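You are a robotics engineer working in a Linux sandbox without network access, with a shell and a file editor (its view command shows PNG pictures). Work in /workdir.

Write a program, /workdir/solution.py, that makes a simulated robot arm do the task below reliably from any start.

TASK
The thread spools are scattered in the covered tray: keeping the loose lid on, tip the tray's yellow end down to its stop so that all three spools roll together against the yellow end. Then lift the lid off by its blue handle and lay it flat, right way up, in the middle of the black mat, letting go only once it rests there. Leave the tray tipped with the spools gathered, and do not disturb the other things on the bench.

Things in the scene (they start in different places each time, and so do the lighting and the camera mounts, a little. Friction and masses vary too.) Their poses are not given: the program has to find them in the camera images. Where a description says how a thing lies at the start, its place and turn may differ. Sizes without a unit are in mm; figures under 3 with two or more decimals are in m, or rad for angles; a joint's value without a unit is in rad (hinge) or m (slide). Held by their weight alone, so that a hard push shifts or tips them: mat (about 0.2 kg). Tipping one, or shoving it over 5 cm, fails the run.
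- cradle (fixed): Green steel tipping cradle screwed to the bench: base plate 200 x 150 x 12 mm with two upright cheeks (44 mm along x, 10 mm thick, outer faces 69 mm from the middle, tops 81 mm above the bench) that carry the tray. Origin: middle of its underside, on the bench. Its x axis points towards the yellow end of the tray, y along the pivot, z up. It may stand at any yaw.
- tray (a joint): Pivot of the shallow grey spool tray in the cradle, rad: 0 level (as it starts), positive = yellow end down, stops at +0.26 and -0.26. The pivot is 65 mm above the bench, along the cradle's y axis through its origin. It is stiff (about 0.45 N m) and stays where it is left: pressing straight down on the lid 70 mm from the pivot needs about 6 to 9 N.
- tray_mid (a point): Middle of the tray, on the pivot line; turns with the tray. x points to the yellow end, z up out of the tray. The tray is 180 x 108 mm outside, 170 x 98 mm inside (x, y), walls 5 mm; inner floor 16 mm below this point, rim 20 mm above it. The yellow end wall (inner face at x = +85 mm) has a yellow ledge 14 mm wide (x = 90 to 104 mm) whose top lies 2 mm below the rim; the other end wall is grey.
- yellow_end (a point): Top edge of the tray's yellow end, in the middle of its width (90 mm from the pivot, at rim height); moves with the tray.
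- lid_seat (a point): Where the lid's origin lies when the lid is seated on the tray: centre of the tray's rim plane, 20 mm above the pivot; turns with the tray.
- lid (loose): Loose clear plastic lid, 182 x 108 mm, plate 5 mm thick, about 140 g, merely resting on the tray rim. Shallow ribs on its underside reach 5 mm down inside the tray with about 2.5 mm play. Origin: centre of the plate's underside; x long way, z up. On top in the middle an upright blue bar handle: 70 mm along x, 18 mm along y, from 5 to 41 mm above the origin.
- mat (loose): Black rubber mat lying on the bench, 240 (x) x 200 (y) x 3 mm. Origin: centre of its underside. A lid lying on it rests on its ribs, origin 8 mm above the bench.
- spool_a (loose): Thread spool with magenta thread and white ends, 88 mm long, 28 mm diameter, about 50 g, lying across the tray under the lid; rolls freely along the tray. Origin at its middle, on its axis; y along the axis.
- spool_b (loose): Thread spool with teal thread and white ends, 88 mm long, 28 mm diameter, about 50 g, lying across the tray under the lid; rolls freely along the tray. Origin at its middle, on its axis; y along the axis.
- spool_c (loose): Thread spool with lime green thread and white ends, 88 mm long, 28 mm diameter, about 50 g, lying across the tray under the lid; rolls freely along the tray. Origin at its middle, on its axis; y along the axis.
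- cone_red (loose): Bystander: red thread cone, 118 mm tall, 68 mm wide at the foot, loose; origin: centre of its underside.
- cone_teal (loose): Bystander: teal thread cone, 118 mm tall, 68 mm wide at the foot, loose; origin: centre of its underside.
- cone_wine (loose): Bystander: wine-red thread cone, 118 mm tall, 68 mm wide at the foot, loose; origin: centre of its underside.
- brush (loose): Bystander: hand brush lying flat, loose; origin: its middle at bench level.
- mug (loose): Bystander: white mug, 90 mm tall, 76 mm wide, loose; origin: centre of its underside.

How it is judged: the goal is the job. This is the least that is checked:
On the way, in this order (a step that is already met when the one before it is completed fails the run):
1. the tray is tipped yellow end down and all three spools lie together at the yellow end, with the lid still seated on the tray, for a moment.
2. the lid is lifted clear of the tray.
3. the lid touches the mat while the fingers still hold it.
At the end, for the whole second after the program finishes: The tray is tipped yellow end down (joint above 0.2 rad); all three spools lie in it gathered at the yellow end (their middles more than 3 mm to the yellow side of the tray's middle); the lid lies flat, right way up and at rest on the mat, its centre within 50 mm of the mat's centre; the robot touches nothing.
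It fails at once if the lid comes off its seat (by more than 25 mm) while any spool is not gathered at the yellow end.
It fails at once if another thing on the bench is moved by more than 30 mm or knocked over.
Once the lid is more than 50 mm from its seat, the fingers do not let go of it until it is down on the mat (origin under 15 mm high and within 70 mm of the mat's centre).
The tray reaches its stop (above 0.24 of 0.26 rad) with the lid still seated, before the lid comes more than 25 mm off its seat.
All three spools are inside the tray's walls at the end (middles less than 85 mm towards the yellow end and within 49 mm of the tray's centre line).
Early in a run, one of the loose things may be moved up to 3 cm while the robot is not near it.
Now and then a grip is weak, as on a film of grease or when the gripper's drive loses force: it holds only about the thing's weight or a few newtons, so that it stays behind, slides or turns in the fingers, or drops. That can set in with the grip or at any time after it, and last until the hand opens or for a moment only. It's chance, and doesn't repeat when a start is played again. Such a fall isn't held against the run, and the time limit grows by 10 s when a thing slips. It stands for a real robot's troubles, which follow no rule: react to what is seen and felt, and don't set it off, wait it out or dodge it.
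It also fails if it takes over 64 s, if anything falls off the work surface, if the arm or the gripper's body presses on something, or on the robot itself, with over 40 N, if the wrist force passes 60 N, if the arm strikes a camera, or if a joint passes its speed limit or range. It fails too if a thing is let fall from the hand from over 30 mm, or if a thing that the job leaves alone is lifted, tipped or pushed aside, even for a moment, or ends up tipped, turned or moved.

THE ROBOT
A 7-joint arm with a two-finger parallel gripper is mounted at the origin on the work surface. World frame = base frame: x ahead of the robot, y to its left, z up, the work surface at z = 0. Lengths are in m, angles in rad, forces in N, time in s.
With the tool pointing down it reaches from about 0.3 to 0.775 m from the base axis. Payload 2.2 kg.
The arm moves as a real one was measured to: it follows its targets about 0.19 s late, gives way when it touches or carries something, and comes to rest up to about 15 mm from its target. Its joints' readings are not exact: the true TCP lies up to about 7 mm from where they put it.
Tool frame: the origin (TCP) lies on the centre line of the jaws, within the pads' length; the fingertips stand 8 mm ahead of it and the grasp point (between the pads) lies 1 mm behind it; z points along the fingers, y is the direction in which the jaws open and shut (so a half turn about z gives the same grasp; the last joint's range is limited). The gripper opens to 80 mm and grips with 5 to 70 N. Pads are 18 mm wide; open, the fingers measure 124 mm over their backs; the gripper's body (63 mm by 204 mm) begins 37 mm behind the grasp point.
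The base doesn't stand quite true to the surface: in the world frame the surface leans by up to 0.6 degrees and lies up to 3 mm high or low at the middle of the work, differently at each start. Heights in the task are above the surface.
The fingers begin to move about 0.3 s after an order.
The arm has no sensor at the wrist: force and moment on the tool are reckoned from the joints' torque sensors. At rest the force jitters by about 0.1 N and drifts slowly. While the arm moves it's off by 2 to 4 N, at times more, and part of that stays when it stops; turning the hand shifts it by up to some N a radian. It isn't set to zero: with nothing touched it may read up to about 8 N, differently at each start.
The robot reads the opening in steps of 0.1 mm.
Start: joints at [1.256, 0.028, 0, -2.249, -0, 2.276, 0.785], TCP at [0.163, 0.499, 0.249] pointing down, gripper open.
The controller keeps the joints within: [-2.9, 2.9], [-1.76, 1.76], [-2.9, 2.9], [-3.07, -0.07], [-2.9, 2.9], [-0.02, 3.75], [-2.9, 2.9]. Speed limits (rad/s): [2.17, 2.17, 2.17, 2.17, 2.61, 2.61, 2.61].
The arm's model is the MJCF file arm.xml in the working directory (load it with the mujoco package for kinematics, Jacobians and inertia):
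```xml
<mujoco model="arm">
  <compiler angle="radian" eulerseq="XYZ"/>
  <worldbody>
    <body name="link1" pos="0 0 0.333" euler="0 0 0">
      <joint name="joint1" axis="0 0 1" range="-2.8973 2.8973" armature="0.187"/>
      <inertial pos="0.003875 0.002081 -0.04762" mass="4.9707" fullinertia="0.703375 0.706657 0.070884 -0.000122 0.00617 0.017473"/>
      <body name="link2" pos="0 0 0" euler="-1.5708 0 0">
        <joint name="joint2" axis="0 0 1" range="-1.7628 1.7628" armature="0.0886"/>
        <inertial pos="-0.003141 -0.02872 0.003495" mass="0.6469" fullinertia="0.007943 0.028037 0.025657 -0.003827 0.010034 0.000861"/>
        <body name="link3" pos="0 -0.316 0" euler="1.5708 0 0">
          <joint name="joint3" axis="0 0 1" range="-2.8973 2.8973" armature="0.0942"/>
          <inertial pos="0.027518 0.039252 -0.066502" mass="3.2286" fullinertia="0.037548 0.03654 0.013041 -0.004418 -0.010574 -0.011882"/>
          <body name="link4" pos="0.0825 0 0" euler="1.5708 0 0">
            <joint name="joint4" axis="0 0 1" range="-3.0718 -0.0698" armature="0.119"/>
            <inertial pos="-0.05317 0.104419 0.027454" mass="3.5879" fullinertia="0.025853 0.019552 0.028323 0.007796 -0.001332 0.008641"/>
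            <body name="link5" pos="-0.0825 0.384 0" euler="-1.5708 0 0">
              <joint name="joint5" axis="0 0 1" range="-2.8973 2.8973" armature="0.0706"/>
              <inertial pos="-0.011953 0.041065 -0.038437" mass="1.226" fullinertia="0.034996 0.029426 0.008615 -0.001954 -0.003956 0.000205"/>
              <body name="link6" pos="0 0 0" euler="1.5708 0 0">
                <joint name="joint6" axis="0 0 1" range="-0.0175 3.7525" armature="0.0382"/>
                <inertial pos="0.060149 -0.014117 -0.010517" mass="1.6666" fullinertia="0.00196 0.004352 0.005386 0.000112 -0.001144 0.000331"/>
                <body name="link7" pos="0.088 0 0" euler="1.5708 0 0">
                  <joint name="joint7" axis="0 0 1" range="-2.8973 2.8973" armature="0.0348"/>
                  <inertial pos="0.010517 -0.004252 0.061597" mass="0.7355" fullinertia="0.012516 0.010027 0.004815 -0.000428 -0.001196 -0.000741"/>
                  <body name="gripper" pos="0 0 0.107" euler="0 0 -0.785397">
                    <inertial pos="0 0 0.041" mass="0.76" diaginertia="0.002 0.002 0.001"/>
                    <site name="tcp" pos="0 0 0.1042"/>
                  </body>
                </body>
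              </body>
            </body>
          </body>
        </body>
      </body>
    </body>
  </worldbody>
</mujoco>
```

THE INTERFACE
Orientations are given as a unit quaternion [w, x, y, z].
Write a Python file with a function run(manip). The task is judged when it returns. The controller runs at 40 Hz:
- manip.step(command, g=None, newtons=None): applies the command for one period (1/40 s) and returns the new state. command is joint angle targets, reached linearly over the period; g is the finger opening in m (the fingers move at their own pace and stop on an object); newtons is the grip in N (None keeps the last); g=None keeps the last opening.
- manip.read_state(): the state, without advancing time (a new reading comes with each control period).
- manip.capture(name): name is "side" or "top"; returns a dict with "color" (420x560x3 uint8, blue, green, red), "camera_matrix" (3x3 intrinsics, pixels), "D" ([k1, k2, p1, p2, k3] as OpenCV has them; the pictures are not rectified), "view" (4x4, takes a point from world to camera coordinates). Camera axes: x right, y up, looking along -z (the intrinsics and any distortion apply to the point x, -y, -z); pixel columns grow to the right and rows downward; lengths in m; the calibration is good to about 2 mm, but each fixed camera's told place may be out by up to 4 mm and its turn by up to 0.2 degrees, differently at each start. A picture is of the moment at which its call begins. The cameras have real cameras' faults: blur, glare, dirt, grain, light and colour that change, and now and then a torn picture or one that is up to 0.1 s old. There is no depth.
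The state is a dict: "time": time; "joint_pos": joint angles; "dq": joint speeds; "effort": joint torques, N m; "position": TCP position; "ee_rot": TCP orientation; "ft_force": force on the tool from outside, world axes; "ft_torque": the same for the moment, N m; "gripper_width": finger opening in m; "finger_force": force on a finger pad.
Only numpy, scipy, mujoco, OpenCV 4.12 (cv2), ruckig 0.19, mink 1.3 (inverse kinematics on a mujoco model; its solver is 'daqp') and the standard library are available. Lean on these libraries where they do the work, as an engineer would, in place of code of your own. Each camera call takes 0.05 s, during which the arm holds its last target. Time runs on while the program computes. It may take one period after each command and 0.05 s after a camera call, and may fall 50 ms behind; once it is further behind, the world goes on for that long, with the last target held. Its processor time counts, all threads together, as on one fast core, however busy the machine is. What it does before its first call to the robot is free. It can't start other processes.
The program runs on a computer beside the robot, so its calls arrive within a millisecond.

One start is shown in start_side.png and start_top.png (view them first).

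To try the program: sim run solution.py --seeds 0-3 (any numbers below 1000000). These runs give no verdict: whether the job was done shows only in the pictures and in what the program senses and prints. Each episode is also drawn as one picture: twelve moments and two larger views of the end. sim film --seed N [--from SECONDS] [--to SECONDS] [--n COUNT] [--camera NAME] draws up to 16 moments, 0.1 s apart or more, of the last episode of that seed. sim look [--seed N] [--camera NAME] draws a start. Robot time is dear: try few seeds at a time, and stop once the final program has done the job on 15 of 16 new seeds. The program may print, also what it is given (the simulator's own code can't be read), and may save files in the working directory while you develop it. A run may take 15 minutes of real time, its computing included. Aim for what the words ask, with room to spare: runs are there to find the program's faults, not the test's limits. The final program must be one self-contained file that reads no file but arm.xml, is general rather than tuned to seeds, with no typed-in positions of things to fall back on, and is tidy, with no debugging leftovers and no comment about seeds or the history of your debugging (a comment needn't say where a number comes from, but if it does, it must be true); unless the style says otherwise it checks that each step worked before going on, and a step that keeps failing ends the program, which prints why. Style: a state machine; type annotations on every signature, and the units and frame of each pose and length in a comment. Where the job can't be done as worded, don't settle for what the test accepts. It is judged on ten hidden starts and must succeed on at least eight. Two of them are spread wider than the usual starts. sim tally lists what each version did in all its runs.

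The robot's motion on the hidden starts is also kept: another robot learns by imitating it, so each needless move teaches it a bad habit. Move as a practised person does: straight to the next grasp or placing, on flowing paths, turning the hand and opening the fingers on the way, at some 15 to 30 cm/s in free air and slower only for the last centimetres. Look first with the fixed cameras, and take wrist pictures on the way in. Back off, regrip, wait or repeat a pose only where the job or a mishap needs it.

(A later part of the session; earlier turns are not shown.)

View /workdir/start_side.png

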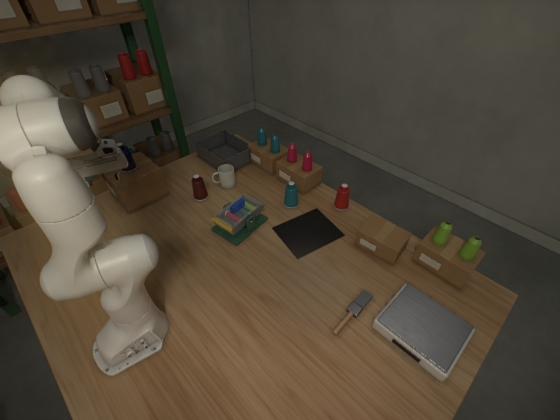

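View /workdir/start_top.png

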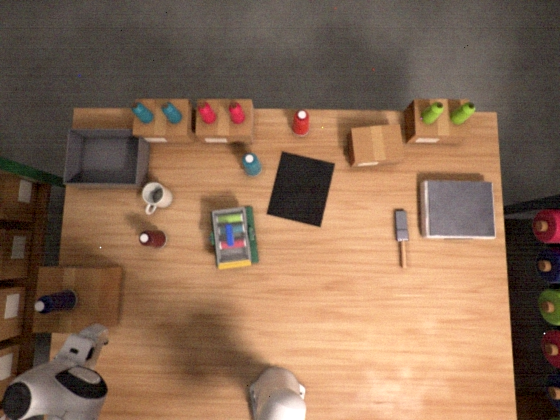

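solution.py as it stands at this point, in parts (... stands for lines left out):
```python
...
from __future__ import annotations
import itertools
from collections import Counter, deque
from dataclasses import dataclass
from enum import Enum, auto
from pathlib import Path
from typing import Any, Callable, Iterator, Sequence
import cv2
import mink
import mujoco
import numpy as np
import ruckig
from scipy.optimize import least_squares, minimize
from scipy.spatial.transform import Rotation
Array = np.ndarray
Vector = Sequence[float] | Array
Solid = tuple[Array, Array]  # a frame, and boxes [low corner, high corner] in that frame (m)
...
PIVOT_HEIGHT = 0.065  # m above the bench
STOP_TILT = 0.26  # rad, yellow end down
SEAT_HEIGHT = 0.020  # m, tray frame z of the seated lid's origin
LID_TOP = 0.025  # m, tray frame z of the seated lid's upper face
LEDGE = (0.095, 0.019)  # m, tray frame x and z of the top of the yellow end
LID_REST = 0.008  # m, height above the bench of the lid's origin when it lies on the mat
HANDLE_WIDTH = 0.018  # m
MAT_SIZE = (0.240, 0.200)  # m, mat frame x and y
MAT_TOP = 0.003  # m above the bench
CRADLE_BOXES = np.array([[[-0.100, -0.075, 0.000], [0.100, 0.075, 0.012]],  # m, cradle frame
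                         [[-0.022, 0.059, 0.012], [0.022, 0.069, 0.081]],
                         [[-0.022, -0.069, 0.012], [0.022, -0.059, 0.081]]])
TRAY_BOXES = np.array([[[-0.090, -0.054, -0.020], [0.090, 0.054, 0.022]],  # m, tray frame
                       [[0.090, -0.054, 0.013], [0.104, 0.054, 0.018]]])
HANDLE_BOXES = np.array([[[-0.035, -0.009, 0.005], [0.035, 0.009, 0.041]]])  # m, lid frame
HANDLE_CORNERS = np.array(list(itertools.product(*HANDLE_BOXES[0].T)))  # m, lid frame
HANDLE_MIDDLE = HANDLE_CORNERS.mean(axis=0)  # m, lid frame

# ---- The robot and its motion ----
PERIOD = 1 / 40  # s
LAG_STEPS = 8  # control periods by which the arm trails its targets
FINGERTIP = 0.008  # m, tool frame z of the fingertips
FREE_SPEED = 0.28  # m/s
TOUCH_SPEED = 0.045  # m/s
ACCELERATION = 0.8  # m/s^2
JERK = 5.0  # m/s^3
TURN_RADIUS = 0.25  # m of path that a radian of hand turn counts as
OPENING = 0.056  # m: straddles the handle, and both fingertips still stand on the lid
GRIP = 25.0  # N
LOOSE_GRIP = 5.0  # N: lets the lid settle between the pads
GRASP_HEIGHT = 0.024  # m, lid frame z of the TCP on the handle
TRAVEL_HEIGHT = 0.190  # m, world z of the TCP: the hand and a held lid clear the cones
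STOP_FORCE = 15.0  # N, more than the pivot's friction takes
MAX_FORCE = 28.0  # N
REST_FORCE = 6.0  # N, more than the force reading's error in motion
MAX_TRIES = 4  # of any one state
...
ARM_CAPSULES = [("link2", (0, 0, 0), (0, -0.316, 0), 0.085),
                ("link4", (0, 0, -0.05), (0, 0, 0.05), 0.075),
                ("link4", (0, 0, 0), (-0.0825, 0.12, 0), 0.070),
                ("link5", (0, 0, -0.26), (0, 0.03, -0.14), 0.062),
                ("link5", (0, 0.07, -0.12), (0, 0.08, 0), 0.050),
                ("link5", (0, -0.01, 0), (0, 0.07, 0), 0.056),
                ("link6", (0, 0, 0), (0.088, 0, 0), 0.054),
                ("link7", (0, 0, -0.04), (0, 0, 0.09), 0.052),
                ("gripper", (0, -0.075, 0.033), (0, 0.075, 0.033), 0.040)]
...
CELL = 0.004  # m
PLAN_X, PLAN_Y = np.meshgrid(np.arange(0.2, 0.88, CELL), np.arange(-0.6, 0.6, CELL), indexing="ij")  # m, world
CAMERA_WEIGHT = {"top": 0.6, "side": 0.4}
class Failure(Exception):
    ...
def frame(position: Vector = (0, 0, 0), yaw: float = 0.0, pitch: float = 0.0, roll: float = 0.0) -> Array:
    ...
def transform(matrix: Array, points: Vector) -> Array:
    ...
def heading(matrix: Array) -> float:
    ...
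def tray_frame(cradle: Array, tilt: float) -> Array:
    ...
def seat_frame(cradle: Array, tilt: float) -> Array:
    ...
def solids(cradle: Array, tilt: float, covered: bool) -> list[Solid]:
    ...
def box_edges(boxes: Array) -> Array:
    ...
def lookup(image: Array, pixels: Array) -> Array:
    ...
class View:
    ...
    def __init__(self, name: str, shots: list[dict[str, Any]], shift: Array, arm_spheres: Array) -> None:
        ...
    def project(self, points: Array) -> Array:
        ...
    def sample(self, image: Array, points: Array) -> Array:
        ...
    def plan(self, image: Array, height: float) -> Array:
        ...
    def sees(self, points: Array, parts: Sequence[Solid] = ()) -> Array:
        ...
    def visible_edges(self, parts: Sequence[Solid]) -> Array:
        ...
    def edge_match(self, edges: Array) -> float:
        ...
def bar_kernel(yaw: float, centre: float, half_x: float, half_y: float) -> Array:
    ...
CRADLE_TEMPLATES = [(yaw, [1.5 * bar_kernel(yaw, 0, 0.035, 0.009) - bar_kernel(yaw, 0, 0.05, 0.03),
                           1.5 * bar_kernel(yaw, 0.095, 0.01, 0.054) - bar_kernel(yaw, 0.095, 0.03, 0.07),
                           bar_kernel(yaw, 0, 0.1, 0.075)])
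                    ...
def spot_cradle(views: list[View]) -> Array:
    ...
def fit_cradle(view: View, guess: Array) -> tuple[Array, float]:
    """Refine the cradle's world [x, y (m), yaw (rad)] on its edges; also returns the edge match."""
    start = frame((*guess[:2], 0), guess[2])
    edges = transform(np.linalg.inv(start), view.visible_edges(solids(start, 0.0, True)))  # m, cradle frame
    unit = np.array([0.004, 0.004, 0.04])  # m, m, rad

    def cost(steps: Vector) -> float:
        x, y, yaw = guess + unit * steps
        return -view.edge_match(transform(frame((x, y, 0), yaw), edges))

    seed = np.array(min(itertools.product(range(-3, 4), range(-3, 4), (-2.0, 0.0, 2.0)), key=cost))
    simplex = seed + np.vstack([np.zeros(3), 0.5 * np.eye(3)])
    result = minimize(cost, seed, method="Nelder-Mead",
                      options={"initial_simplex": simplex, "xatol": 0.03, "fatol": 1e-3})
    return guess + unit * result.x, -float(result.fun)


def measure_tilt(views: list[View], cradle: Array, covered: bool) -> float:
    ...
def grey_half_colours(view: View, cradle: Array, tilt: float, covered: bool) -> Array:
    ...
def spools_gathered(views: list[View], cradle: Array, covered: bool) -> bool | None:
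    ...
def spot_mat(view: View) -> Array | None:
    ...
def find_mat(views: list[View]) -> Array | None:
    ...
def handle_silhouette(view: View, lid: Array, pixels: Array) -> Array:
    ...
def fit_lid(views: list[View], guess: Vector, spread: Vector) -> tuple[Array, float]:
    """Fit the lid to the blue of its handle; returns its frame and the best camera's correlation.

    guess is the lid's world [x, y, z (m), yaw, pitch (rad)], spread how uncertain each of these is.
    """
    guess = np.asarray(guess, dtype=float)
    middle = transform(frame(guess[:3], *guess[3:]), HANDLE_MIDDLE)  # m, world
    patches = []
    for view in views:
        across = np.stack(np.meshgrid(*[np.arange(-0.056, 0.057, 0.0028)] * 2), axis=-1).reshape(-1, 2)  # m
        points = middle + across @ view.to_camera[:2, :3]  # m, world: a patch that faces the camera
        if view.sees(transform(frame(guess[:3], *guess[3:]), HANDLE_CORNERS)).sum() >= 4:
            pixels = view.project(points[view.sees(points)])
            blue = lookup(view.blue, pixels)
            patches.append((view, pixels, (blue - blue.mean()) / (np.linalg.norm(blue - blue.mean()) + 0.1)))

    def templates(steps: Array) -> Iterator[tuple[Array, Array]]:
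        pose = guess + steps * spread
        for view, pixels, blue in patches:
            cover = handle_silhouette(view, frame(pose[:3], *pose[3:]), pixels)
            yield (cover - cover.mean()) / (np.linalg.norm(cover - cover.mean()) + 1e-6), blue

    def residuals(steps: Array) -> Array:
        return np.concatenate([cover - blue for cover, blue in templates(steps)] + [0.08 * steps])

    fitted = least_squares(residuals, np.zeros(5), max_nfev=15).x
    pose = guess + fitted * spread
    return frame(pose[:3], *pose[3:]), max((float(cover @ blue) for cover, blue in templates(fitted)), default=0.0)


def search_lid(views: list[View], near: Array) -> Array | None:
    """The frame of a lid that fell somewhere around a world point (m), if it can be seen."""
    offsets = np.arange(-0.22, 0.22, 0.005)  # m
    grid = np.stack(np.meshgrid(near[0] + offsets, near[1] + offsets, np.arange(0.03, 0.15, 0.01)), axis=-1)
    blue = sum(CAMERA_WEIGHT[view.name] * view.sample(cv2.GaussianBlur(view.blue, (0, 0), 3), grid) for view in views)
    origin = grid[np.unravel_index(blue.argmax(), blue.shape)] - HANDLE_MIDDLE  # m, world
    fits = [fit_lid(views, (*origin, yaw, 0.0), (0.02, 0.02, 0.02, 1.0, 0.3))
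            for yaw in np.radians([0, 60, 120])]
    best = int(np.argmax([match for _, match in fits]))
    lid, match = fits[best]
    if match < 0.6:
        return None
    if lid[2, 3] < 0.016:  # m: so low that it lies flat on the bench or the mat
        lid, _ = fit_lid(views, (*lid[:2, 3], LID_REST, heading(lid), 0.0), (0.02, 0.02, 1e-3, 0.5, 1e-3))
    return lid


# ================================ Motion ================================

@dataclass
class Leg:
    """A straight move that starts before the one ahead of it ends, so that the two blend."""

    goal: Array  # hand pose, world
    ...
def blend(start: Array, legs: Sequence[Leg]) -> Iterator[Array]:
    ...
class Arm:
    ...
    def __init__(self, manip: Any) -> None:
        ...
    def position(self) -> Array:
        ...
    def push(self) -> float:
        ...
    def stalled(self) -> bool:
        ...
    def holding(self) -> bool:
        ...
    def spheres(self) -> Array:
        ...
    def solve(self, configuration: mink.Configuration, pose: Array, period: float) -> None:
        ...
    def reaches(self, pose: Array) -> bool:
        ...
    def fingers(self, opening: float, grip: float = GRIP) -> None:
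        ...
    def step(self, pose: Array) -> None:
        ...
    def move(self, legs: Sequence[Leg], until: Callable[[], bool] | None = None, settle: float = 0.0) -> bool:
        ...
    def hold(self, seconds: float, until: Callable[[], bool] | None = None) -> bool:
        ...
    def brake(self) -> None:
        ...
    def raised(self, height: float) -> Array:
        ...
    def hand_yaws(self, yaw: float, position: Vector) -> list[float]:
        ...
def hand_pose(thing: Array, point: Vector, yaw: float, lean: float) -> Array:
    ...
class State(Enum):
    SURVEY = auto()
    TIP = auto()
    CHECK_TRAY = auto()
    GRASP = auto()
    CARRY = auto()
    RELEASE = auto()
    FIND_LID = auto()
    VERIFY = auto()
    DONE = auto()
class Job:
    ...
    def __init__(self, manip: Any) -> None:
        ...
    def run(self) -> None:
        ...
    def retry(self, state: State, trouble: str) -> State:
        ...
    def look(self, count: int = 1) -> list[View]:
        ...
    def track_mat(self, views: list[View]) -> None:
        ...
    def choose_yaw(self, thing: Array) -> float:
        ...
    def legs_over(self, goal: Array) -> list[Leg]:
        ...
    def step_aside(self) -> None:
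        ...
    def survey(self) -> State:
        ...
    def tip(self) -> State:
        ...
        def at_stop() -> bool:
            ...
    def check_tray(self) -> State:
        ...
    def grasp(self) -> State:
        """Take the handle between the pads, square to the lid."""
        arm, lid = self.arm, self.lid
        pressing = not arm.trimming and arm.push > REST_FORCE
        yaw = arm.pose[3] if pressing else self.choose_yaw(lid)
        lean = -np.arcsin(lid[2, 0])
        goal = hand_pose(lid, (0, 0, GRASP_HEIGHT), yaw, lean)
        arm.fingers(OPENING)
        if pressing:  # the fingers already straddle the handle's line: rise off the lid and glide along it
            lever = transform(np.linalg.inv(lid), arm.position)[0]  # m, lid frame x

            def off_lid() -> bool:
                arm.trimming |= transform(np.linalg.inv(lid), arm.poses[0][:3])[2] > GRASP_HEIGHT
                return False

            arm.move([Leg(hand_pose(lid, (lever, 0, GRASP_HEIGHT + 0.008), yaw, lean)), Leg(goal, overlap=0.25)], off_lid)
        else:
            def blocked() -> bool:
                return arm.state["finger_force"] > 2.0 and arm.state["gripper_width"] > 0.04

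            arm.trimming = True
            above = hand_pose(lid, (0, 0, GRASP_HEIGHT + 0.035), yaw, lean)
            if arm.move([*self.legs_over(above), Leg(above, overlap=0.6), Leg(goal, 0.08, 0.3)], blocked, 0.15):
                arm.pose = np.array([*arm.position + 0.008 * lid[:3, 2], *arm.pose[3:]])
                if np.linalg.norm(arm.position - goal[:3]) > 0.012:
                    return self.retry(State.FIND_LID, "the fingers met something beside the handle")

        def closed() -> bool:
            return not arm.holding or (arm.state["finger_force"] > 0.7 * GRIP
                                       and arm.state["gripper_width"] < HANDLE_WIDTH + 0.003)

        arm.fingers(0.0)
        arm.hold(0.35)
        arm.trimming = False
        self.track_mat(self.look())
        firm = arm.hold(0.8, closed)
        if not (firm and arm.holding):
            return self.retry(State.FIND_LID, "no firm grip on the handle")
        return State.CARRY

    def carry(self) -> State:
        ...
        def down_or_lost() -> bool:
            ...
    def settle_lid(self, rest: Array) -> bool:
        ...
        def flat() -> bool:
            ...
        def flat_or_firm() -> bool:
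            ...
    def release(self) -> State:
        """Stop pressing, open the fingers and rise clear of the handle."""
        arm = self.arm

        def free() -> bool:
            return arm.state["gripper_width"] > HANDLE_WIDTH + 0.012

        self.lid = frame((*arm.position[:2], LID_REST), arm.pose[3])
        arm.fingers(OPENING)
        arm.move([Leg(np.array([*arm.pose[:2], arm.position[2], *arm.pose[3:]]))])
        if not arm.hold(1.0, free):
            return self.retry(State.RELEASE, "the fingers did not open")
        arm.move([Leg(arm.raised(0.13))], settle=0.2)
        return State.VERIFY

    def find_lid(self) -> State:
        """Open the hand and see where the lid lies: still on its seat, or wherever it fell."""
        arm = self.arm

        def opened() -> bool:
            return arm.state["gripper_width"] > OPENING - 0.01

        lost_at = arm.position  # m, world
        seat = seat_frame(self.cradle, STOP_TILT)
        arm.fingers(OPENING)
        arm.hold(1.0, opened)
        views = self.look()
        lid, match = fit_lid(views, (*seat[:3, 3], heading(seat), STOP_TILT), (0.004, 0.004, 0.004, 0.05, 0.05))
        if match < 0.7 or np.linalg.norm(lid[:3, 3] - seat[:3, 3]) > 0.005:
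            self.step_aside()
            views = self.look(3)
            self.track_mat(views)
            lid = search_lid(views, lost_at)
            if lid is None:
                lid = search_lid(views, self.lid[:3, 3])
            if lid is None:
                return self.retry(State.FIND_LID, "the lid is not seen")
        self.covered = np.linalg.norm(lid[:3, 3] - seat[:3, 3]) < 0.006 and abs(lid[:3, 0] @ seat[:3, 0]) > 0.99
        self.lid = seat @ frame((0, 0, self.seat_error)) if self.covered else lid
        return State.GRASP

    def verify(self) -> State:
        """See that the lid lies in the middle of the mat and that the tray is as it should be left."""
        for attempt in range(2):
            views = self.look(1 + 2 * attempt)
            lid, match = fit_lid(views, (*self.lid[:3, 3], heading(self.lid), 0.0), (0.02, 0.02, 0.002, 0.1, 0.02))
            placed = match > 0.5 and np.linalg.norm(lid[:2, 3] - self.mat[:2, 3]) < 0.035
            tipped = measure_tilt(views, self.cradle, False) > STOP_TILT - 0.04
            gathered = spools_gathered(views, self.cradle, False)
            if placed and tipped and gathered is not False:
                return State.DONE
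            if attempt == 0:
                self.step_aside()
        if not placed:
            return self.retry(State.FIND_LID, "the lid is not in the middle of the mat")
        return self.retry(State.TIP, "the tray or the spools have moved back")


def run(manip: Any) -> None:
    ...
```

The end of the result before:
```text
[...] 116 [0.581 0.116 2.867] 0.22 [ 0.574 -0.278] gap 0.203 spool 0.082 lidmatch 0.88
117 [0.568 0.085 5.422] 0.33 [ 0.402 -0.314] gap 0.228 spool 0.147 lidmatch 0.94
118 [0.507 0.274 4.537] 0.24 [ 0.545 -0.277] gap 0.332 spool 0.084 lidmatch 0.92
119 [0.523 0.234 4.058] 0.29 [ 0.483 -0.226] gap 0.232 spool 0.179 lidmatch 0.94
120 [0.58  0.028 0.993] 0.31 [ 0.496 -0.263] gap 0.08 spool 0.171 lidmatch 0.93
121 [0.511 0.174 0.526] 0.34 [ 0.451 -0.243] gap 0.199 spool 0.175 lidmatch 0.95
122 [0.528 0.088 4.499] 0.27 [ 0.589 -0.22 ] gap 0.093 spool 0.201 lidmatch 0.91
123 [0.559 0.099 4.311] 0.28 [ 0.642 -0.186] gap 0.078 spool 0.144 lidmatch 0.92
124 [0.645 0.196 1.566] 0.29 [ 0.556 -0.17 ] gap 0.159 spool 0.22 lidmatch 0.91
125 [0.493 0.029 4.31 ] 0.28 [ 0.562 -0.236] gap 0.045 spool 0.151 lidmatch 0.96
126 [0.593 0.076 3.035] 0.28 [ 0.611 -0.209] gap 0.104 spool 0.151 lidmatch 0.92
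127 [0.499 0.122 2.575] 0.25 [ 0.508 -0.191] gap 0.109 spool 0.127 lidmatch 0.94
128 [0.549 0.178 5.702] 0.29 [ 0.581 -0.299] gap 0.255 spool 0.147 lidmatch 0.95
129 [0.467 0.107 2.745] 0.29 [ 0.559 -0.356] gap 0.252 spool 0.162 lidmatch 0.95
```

```bash
cd /workdir; cat > dev/off2.py <<'E'
import sys,pickle,glob,time,cv2,numpy as np
sys.path.insert(0,'.')
import solution as S
np.set_printoptions(precision=1,suppress=True,linewidth=200)
far=np.array([[0,0,-5,.01]])
D=[pickle.load(open(f,'rb')) for f in sorted(glob.glob('data/g_*.pkl'))]
tiles=[]
for f in sorted(glob.glob('looks/top_*.png')):
    c=dict(D[5]['caps'][0]); c['color']=cv2.imread(f); v=S.View('top',[c],np.zeros(3),far)
    g=S.spot_cradle([v]); a,sa=S.fit_cradle(v,g); C=S.frame((*a[:2],0),a[2])
    L,m=S.fit_lid([v],(*a[:2],.085,a[2],0),(.03,.03,.0001,.2,.001))
    print(f[-7:-4],'coarse',S.transform(np.linalg.inv(C),[*g[:2],0])[:2]*1e3,np.degrees(g[2]-a[2]).round(),'handle',(np.linalg.inv(C)@L)[:2,3]*1e3)
    if f[-7:-4] in('112','122','126','118'):
        u=v.project(S.transform(C,[0,0,.06])).astype(int)
        im=cv2.resize(c['color'][u[1]-45:u[1]+45,u[0]-45:u[0]+45],None,fx=5,fy=5,interpolation=cv2.INTER_CUBIC)
        for p in (v.project(v.visible_edges(S.solids(C,0,True))).reshape(-1,2)-u+45+.5)*5-.5: cv2.circle(im,tuple(np.round(p).astype(int)),1,(0,0,255),-1)
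        tiles.append(im)
cv2.imwrite('pics/z.png',np.hstack(tiles))
E
python dev/off2.py
```

View /workdir/pics/z.png

```text
100 coarse [3.  1.7] -6.0 handle [-2.7 -1.2]
101 coarse [5.1 1.7] 3.0 handle [3.  1.8]
102 coarse [3.3 2. ] -1.0 handle [-0.2  2.5]
103 coarse [1.6 0.6] 1.0 handle [-2.4 -2.5]
104 coarse [3.7 1.7] 2.0 handle [ 0.2 -0.1]
105 coarse [ 4.1 -0.2] -2.0 handle [1.6 3.8]
106 coarse [ 1.9 -0.2] -1.0 handle [-0.6  1.1]
107 coarse [ 1.5 -1.3] -1.0 handle [ 3. -2.]
108 coarse [3.7 0.8] -5.0 handle [2.  2.9]
109 coarse [4.9 0.8] 0.0 handle [2.2 1.2]
110 coarse [ 4.8 -0.4] -1.0 handle [4.1 1.2]
111 coarse [ 2.  -0.3] 2.0 handle [ 3.3 -1.7]
112 coarse [-12.9  -1.9] 6.0 handle [-18.3  -1.7]
113 coarse [ 3.9 -2.4] -4.0 handle [ 2.7 -1.7]
114 coarse [5.5 1.6] -1.0 handle [ 1.6 -0.7]
115 coarse [ 4.5 -1. ] 3.0 handle [ 2.9 -1.9]
116 coarse [1.4 0.1] 4.0 handle [ 3.1 -0.5]
117 coarse [3.3 1.9] 1.0 handle [-0.6  2. ]
118 coarse [-2.6  0.6] 4.0 handle [-9.2  0.5]
119 coarse [ 3.5 -1.5] -5.0 handle [-0.6 -2.3]
120 coarse [ 5.3 -0.8] 3.0 handle [ 3.7 -2.3]
121 coarse [ 5.5 -0.6] 6.0 handle [5.9 0.2]
122 coarse [-12.    1.1] -6.0 handle [-13.4   0.9]
123 coarse [ 4.1 -1.9] 5.0 handle [0.2 0.1]
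124 coarse [ 4.5 -2.5] 6.0 handle [ 1.6 -2. ]
125 coarse [ 1.3 -0.2] 5.0 handle [-0.6  0.4]
126 coarse [-11.   -1.1] 6.0 handle [-17.  -1.]
127 coarse [ 3.6 -0.1] -4.0 handle [ 1.1 -1.4]
128 coarse [3.1 0.1] -3.0 handle [-0.9  1.2]
129 coarse [3.4 0.2] -1.0 handle [ 2.  -2.2]
```

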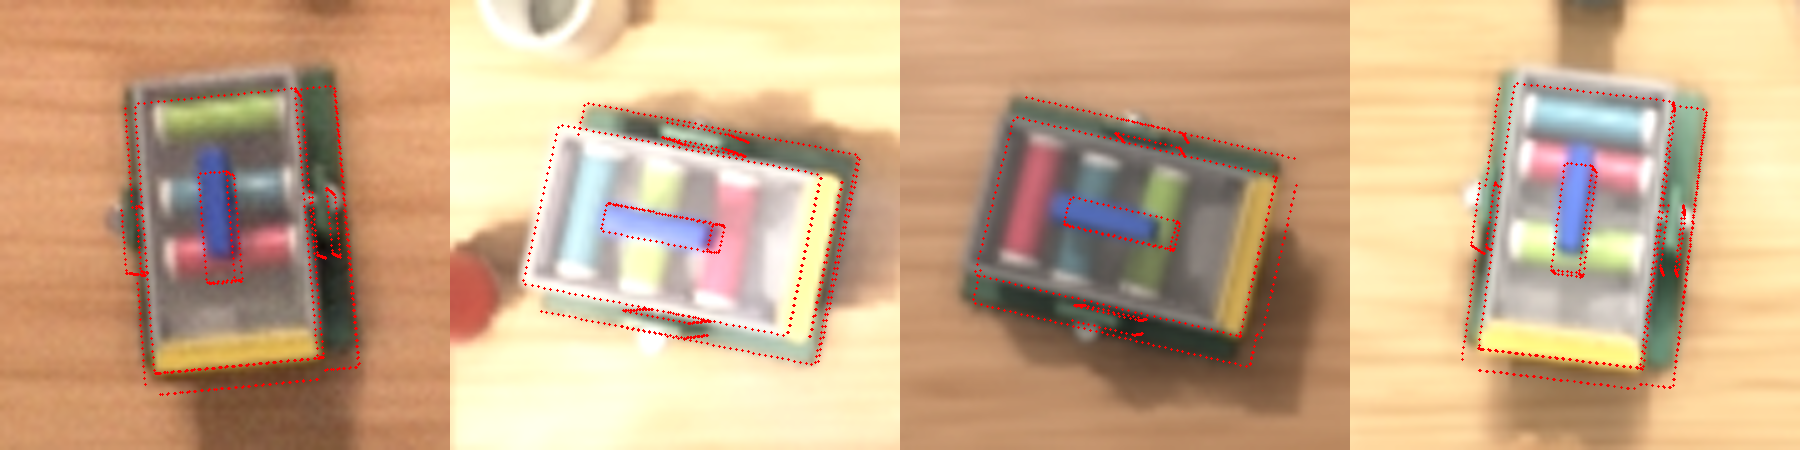

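```bash
cd /workdir; cat > dev/ed1.py <<'E'
s=open('solution.py').read()
def rep(a,b):
    global s
    assert s.count(a)==1,a
    s=s.replace(a,b)
rep('''[[[-0.090, -0.054, -0.020], [0.090, 0.054, 0.022]],  # m, tray frame
                       [[0.090, -0.054, 0.013], [0.104, 0.054, 0.018]]])''','''[[[-0.090, -0.054, -0.020], [0.085, 0.054, 0.022]],  # m, tray frame
                       [[0.085, -0.054, 0.013], [0.104, 0.054, 0.019]]])''')
rep('''on its edges; also returns the edge match."""''','''on its edges; also returns the edge match.

    The colours of the handle and the ledge keep the fit from slipping onto a neighbouring edge.
    """''')
rep('''    unit = np.array([0.004, 0.004, 0.04])  # m, m, rad

    def cost(steps: Vector) -> float:
        x, y, yaw = guess + unit * steps
        return -view.edge_match(transform(frame((x, y, 0), yaw), edges))
''','''    handle = np.linspace((-0.033, 0, 0.115), (0.033, 0, 0.115), 12)  # m, cradle frame
    ledge = np.linspace((0.095, -0.05, 0.084), (0.095, 0.05, 0.084), 12)  # m, cradle frame
    unit = np.array([0.004, 0.004, 0.04])  # m, m, rad

    def placed(steps: Vector) -> Array:
        x, y, yaw = guess + unit * steps
        return frame((x, y, 0), yaw)

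    def cost(steps: Vector) -> float:
        cradle = placed(steps)
        blue = view.sample(view.blue, transform(cradle, handle)).mean() / blue_peak
        yellow = view.sample(view.yellow, transform(cradle, ledge)).mean()
        return -view.edge_match(transform(cradle, edges)) - 0.2 * blue - 0.05 * yellow
''')
rep('''    unit = np.array([0.004, 0.004, 0.04])''','''    blue_peak = max(view.sample(view.blue, transform(start, handle)).max(), 0.4)
    unit = np.array([0.004, 0.004, 0.04])''')
rep('''result.x, -float(result.fun)''','''result.x, view.edge_match(transform(placed(result.x), edges))''')
rep("the best camera's correlation.","how well it matches, up to 1.")
rep('''    return frame(pose[:3], *pose[3:]), max((float(cover @ blue) for cover, blue in templates(fitted)), default=0.0)
''','''    matches = [float(cover @ blue) for cover, blue in templates(fitted)]
    return frame(pose[:3], *pose[3:]), sum(matches) / max(len(matches), 1)
''')
rep("[0.08 * steps]","[0.15 * steps]")
a=s.index('    fits = [fit_lid(views, (*origin'); b=s.index('# ================================ Motion')
s=s[:a]+'''    fits = [fit_lid(views, (*origin, yaw, 0.0), (0.03, 0.03, 0.03, 2.0, 0.15)) for yaw in np.radians([0, 60, 120])]
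    lid, match = fits[int(np.argmax([match for _, match in fits]))]
    if lid[2, 3] < 0.018:  # m: so low that it lies flat on the bench or the mat
        lid, match = fit_lid(views, (*lid[:2, 3], LID_REST, heading(lid), 0.0), (0.03, 0.03, 1e-4, 1.0, 1e-4))
    return lid if match > 0.55 else None


def lid_seated(views: list[View], cradle: Array) -> bool:
    """Whether the lid is seen on its seat on the tipped tray."""
    seat = seat_frame(cradle, STOP_TILT)
    lid, match = fit_lid(views, (*seat[:3, 3], heading(seat), STOP_TILT), (0.015, 0.015, 0.003, 0.3, 0.01))
    offset = np.linalg.inv(seat) @ lid  # m, seat frame
    return bool(match > 0.6 and np.all(np.abs(offset[:2, 3]) < (0.009, 0.006)) and abs(heading(offset)) < 0.1)


'''+s[b:]
a=s.index('        seat = seat_frame(self.cradle, STOP_TILT)\n        arm.fingers(OPENING)'); b=s.index('    def verify')
s=s[:a]+'''        arm.fingers(OPENING)
        arm.hold(1.0, opened)
        self.covered = lid_seated(self.look(), self.cradle)
        if not self.covered:
            self.step_aside()
            views = self.look(3)
            self.track_mat(views)
            self.covered = lid_seated(views, self.cradle)
        if self.covered:
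            self.lid = seat_frame(self.cradle, STOP_TILT) @ frame((0, 0, self.seat_error))
            return State.GRASP
        for near in (lost_at, self.lid[:3, 3], self.mat[:3, 3]):
            lid = search_lid(views, near)
            if lid is not None:
                self.lid = lid
                return State.GRASP
        return self.retry(State.FIND_LID, "the lid is not seen")

'''+s[b:]
open('solution.py','w').write(s)
E
python dev/ed1.py; python dev/off2.py | awk '{printf "%s | ", $0; if(NR%2==0)print ""}'; python dev/off.py | head -8
```

```text
100 coarse [1.8 1.7] -6.0 handle [-3.7 -1.2] | 101 coarse [4.2 1.6] 3.0 handle [2.3 1.7] | 
102 coarse [1.6 1.9] -1.0 handle [-1.7  2.4] | 103 coarse [1.7 0.8] 1.0 handle [-2.6 -2.2] | 
104 coarse [1.5 1.7] 2.0 handle [-1.8  0.1] | 105 coarse [ 0.5 -0.4] -2.0 handle [-2.4  3.6] | 
106 coarse [ 2.  -0.3] -1.0 handle [-0.5  1. ] | 107 coarse [ 0.8 -1.2] -1.0 handle [ 2.3 -1.9] | 
108 coarse [2.5 0.5] -5.0 handle [0.9 2.6] | 109 coarse [2.1 0.6] 1.0 handle [-0.6  1.1] | 
110 coarse [ 3.1 -0.5] -2.0 handle [2.5 1.2] | 111 coarse [ 1.2 -0.3] 2.0 handle [ 2.7 -1.7] | 
112 coarse [ 2.9 -1.7] 6.0 handle [-2.4 -1.5] | 113 coarse [ 3.7 -2.1] -4.0 handle [ 2.3 -1.4] | 
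114 coarse [1.  1.6] -1.0 handle [-2.8 -0.6] | 115 coarse [ 2.5 -1. ] 3.0 handle [ 1.  -1.9] | 
116 coarse [-1.3  0. ] 3.0 handle [ 0.5 -0.6] | 117 coarse [2.3 1.7] 1.0 handle [-1.5  1.8] | 
118 coarse [-2.7 -0.2] 4.0 handle [-9.4 -0.3] | 119 coarse [ 2.6 -1.6] -4.0 handle [-1.7 -2.3] | 
120 coarse [ 4.9 -0.9] 3.0 handle [ 3.2 -2.4] | 121 coarse [ 4.1 -0.6] 6.0 handle [4.3 0.2] | 
122 coarse [0.8 0.5] -6.0 handle [-0.2  0.3] | 123 coarse [ 3.9 -1.7] 5.0 handle [-0.   0.3] | 
124 coarse [ 3.8 -2.6] 6.0 handle [ 1.1 -2. ] | 125 coarse [ 2.2 -0.3] 5.0 handle [0.2 0.3] | 
126 coarse [ 2.3 -0.6] 6.0 handle [-4.1 -0.6] | 127 coarse [ 3.5 -0.1] -4.0 handle [ 1.1 -1.4] | 
128 coarse [3.1 0. ] -3.0 handle [-0.9  1.1] | 129 coarse [2.7 0. ] -1.0 handle [ 1.4 -2.4] | 
[0.527 0.156 3.248] [-0.006 -0.004 -0.004] 0.25 0.31 0.47 tilt 0.0 spools [0.123 0.064] lid [-0.002 -0.001  0.003] [-0.999 -0.018  0.047] 0.13
[0.523 0.043 3.722] [-0.001  0.002  0.   ] 0.34 0.31 0.46 tilt 0.0 spools [0.179 0.094] lid [0.004 0.    0.007] [-0.993 -0.046 -0.111] 0.14
[0.628 0.126 2.815] [-0.001 -0.012 -0.004] 0.28 0.36 0.48 tilt 0.0 spools [0.133 0.138] lid [ 0.002 -0.002  0.001] [ 1.     0.02  -0.007] 0.14
[0.615 0.052 0.52 ] [-0.002 -0.005  0.   ] 0.31 0.32 0.48 tilt 0.0 spools [0.163 0.099] lid [ 0.     0.    -0.001] [ 0.995  0.008 -0.101] 0.14
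[0.484 0.241 3.645] [-0.003 -0.001  0.014] 0.3 0.32 0.47 tilt 0.03 spools [0.126 0.102] lid [-0.004 -0.001  0.006] [-0.999  0.006 -0.046] 0.14
[0.608 0.192 5.492] [0.005 0.004 0.001] 0.28 0.3 0.47 tilt 0.01 spools [0.125 0.063] lid [-0.     0.002  0.   ] [-0.999  0.013  0.034] 0.14
[0.666 0.144 4.94 ] [ 0.    -0.001 -0.007] 0.26 0.31 0.49 tilt 0.0 spools [0.188 0.106] lid [-0.002  0.003 -0.001] [-0.999  0.046 -0.013] 0.15
[0.592 0.08  4.557] [-0.     0.004 -0.002] 0.31 0.28 0.46 tilt 0.0 spools [0.185 0.1  ] lid [ 0.005 -0.     0.008] [-0.995  0.04  -0.095] 0.14
```

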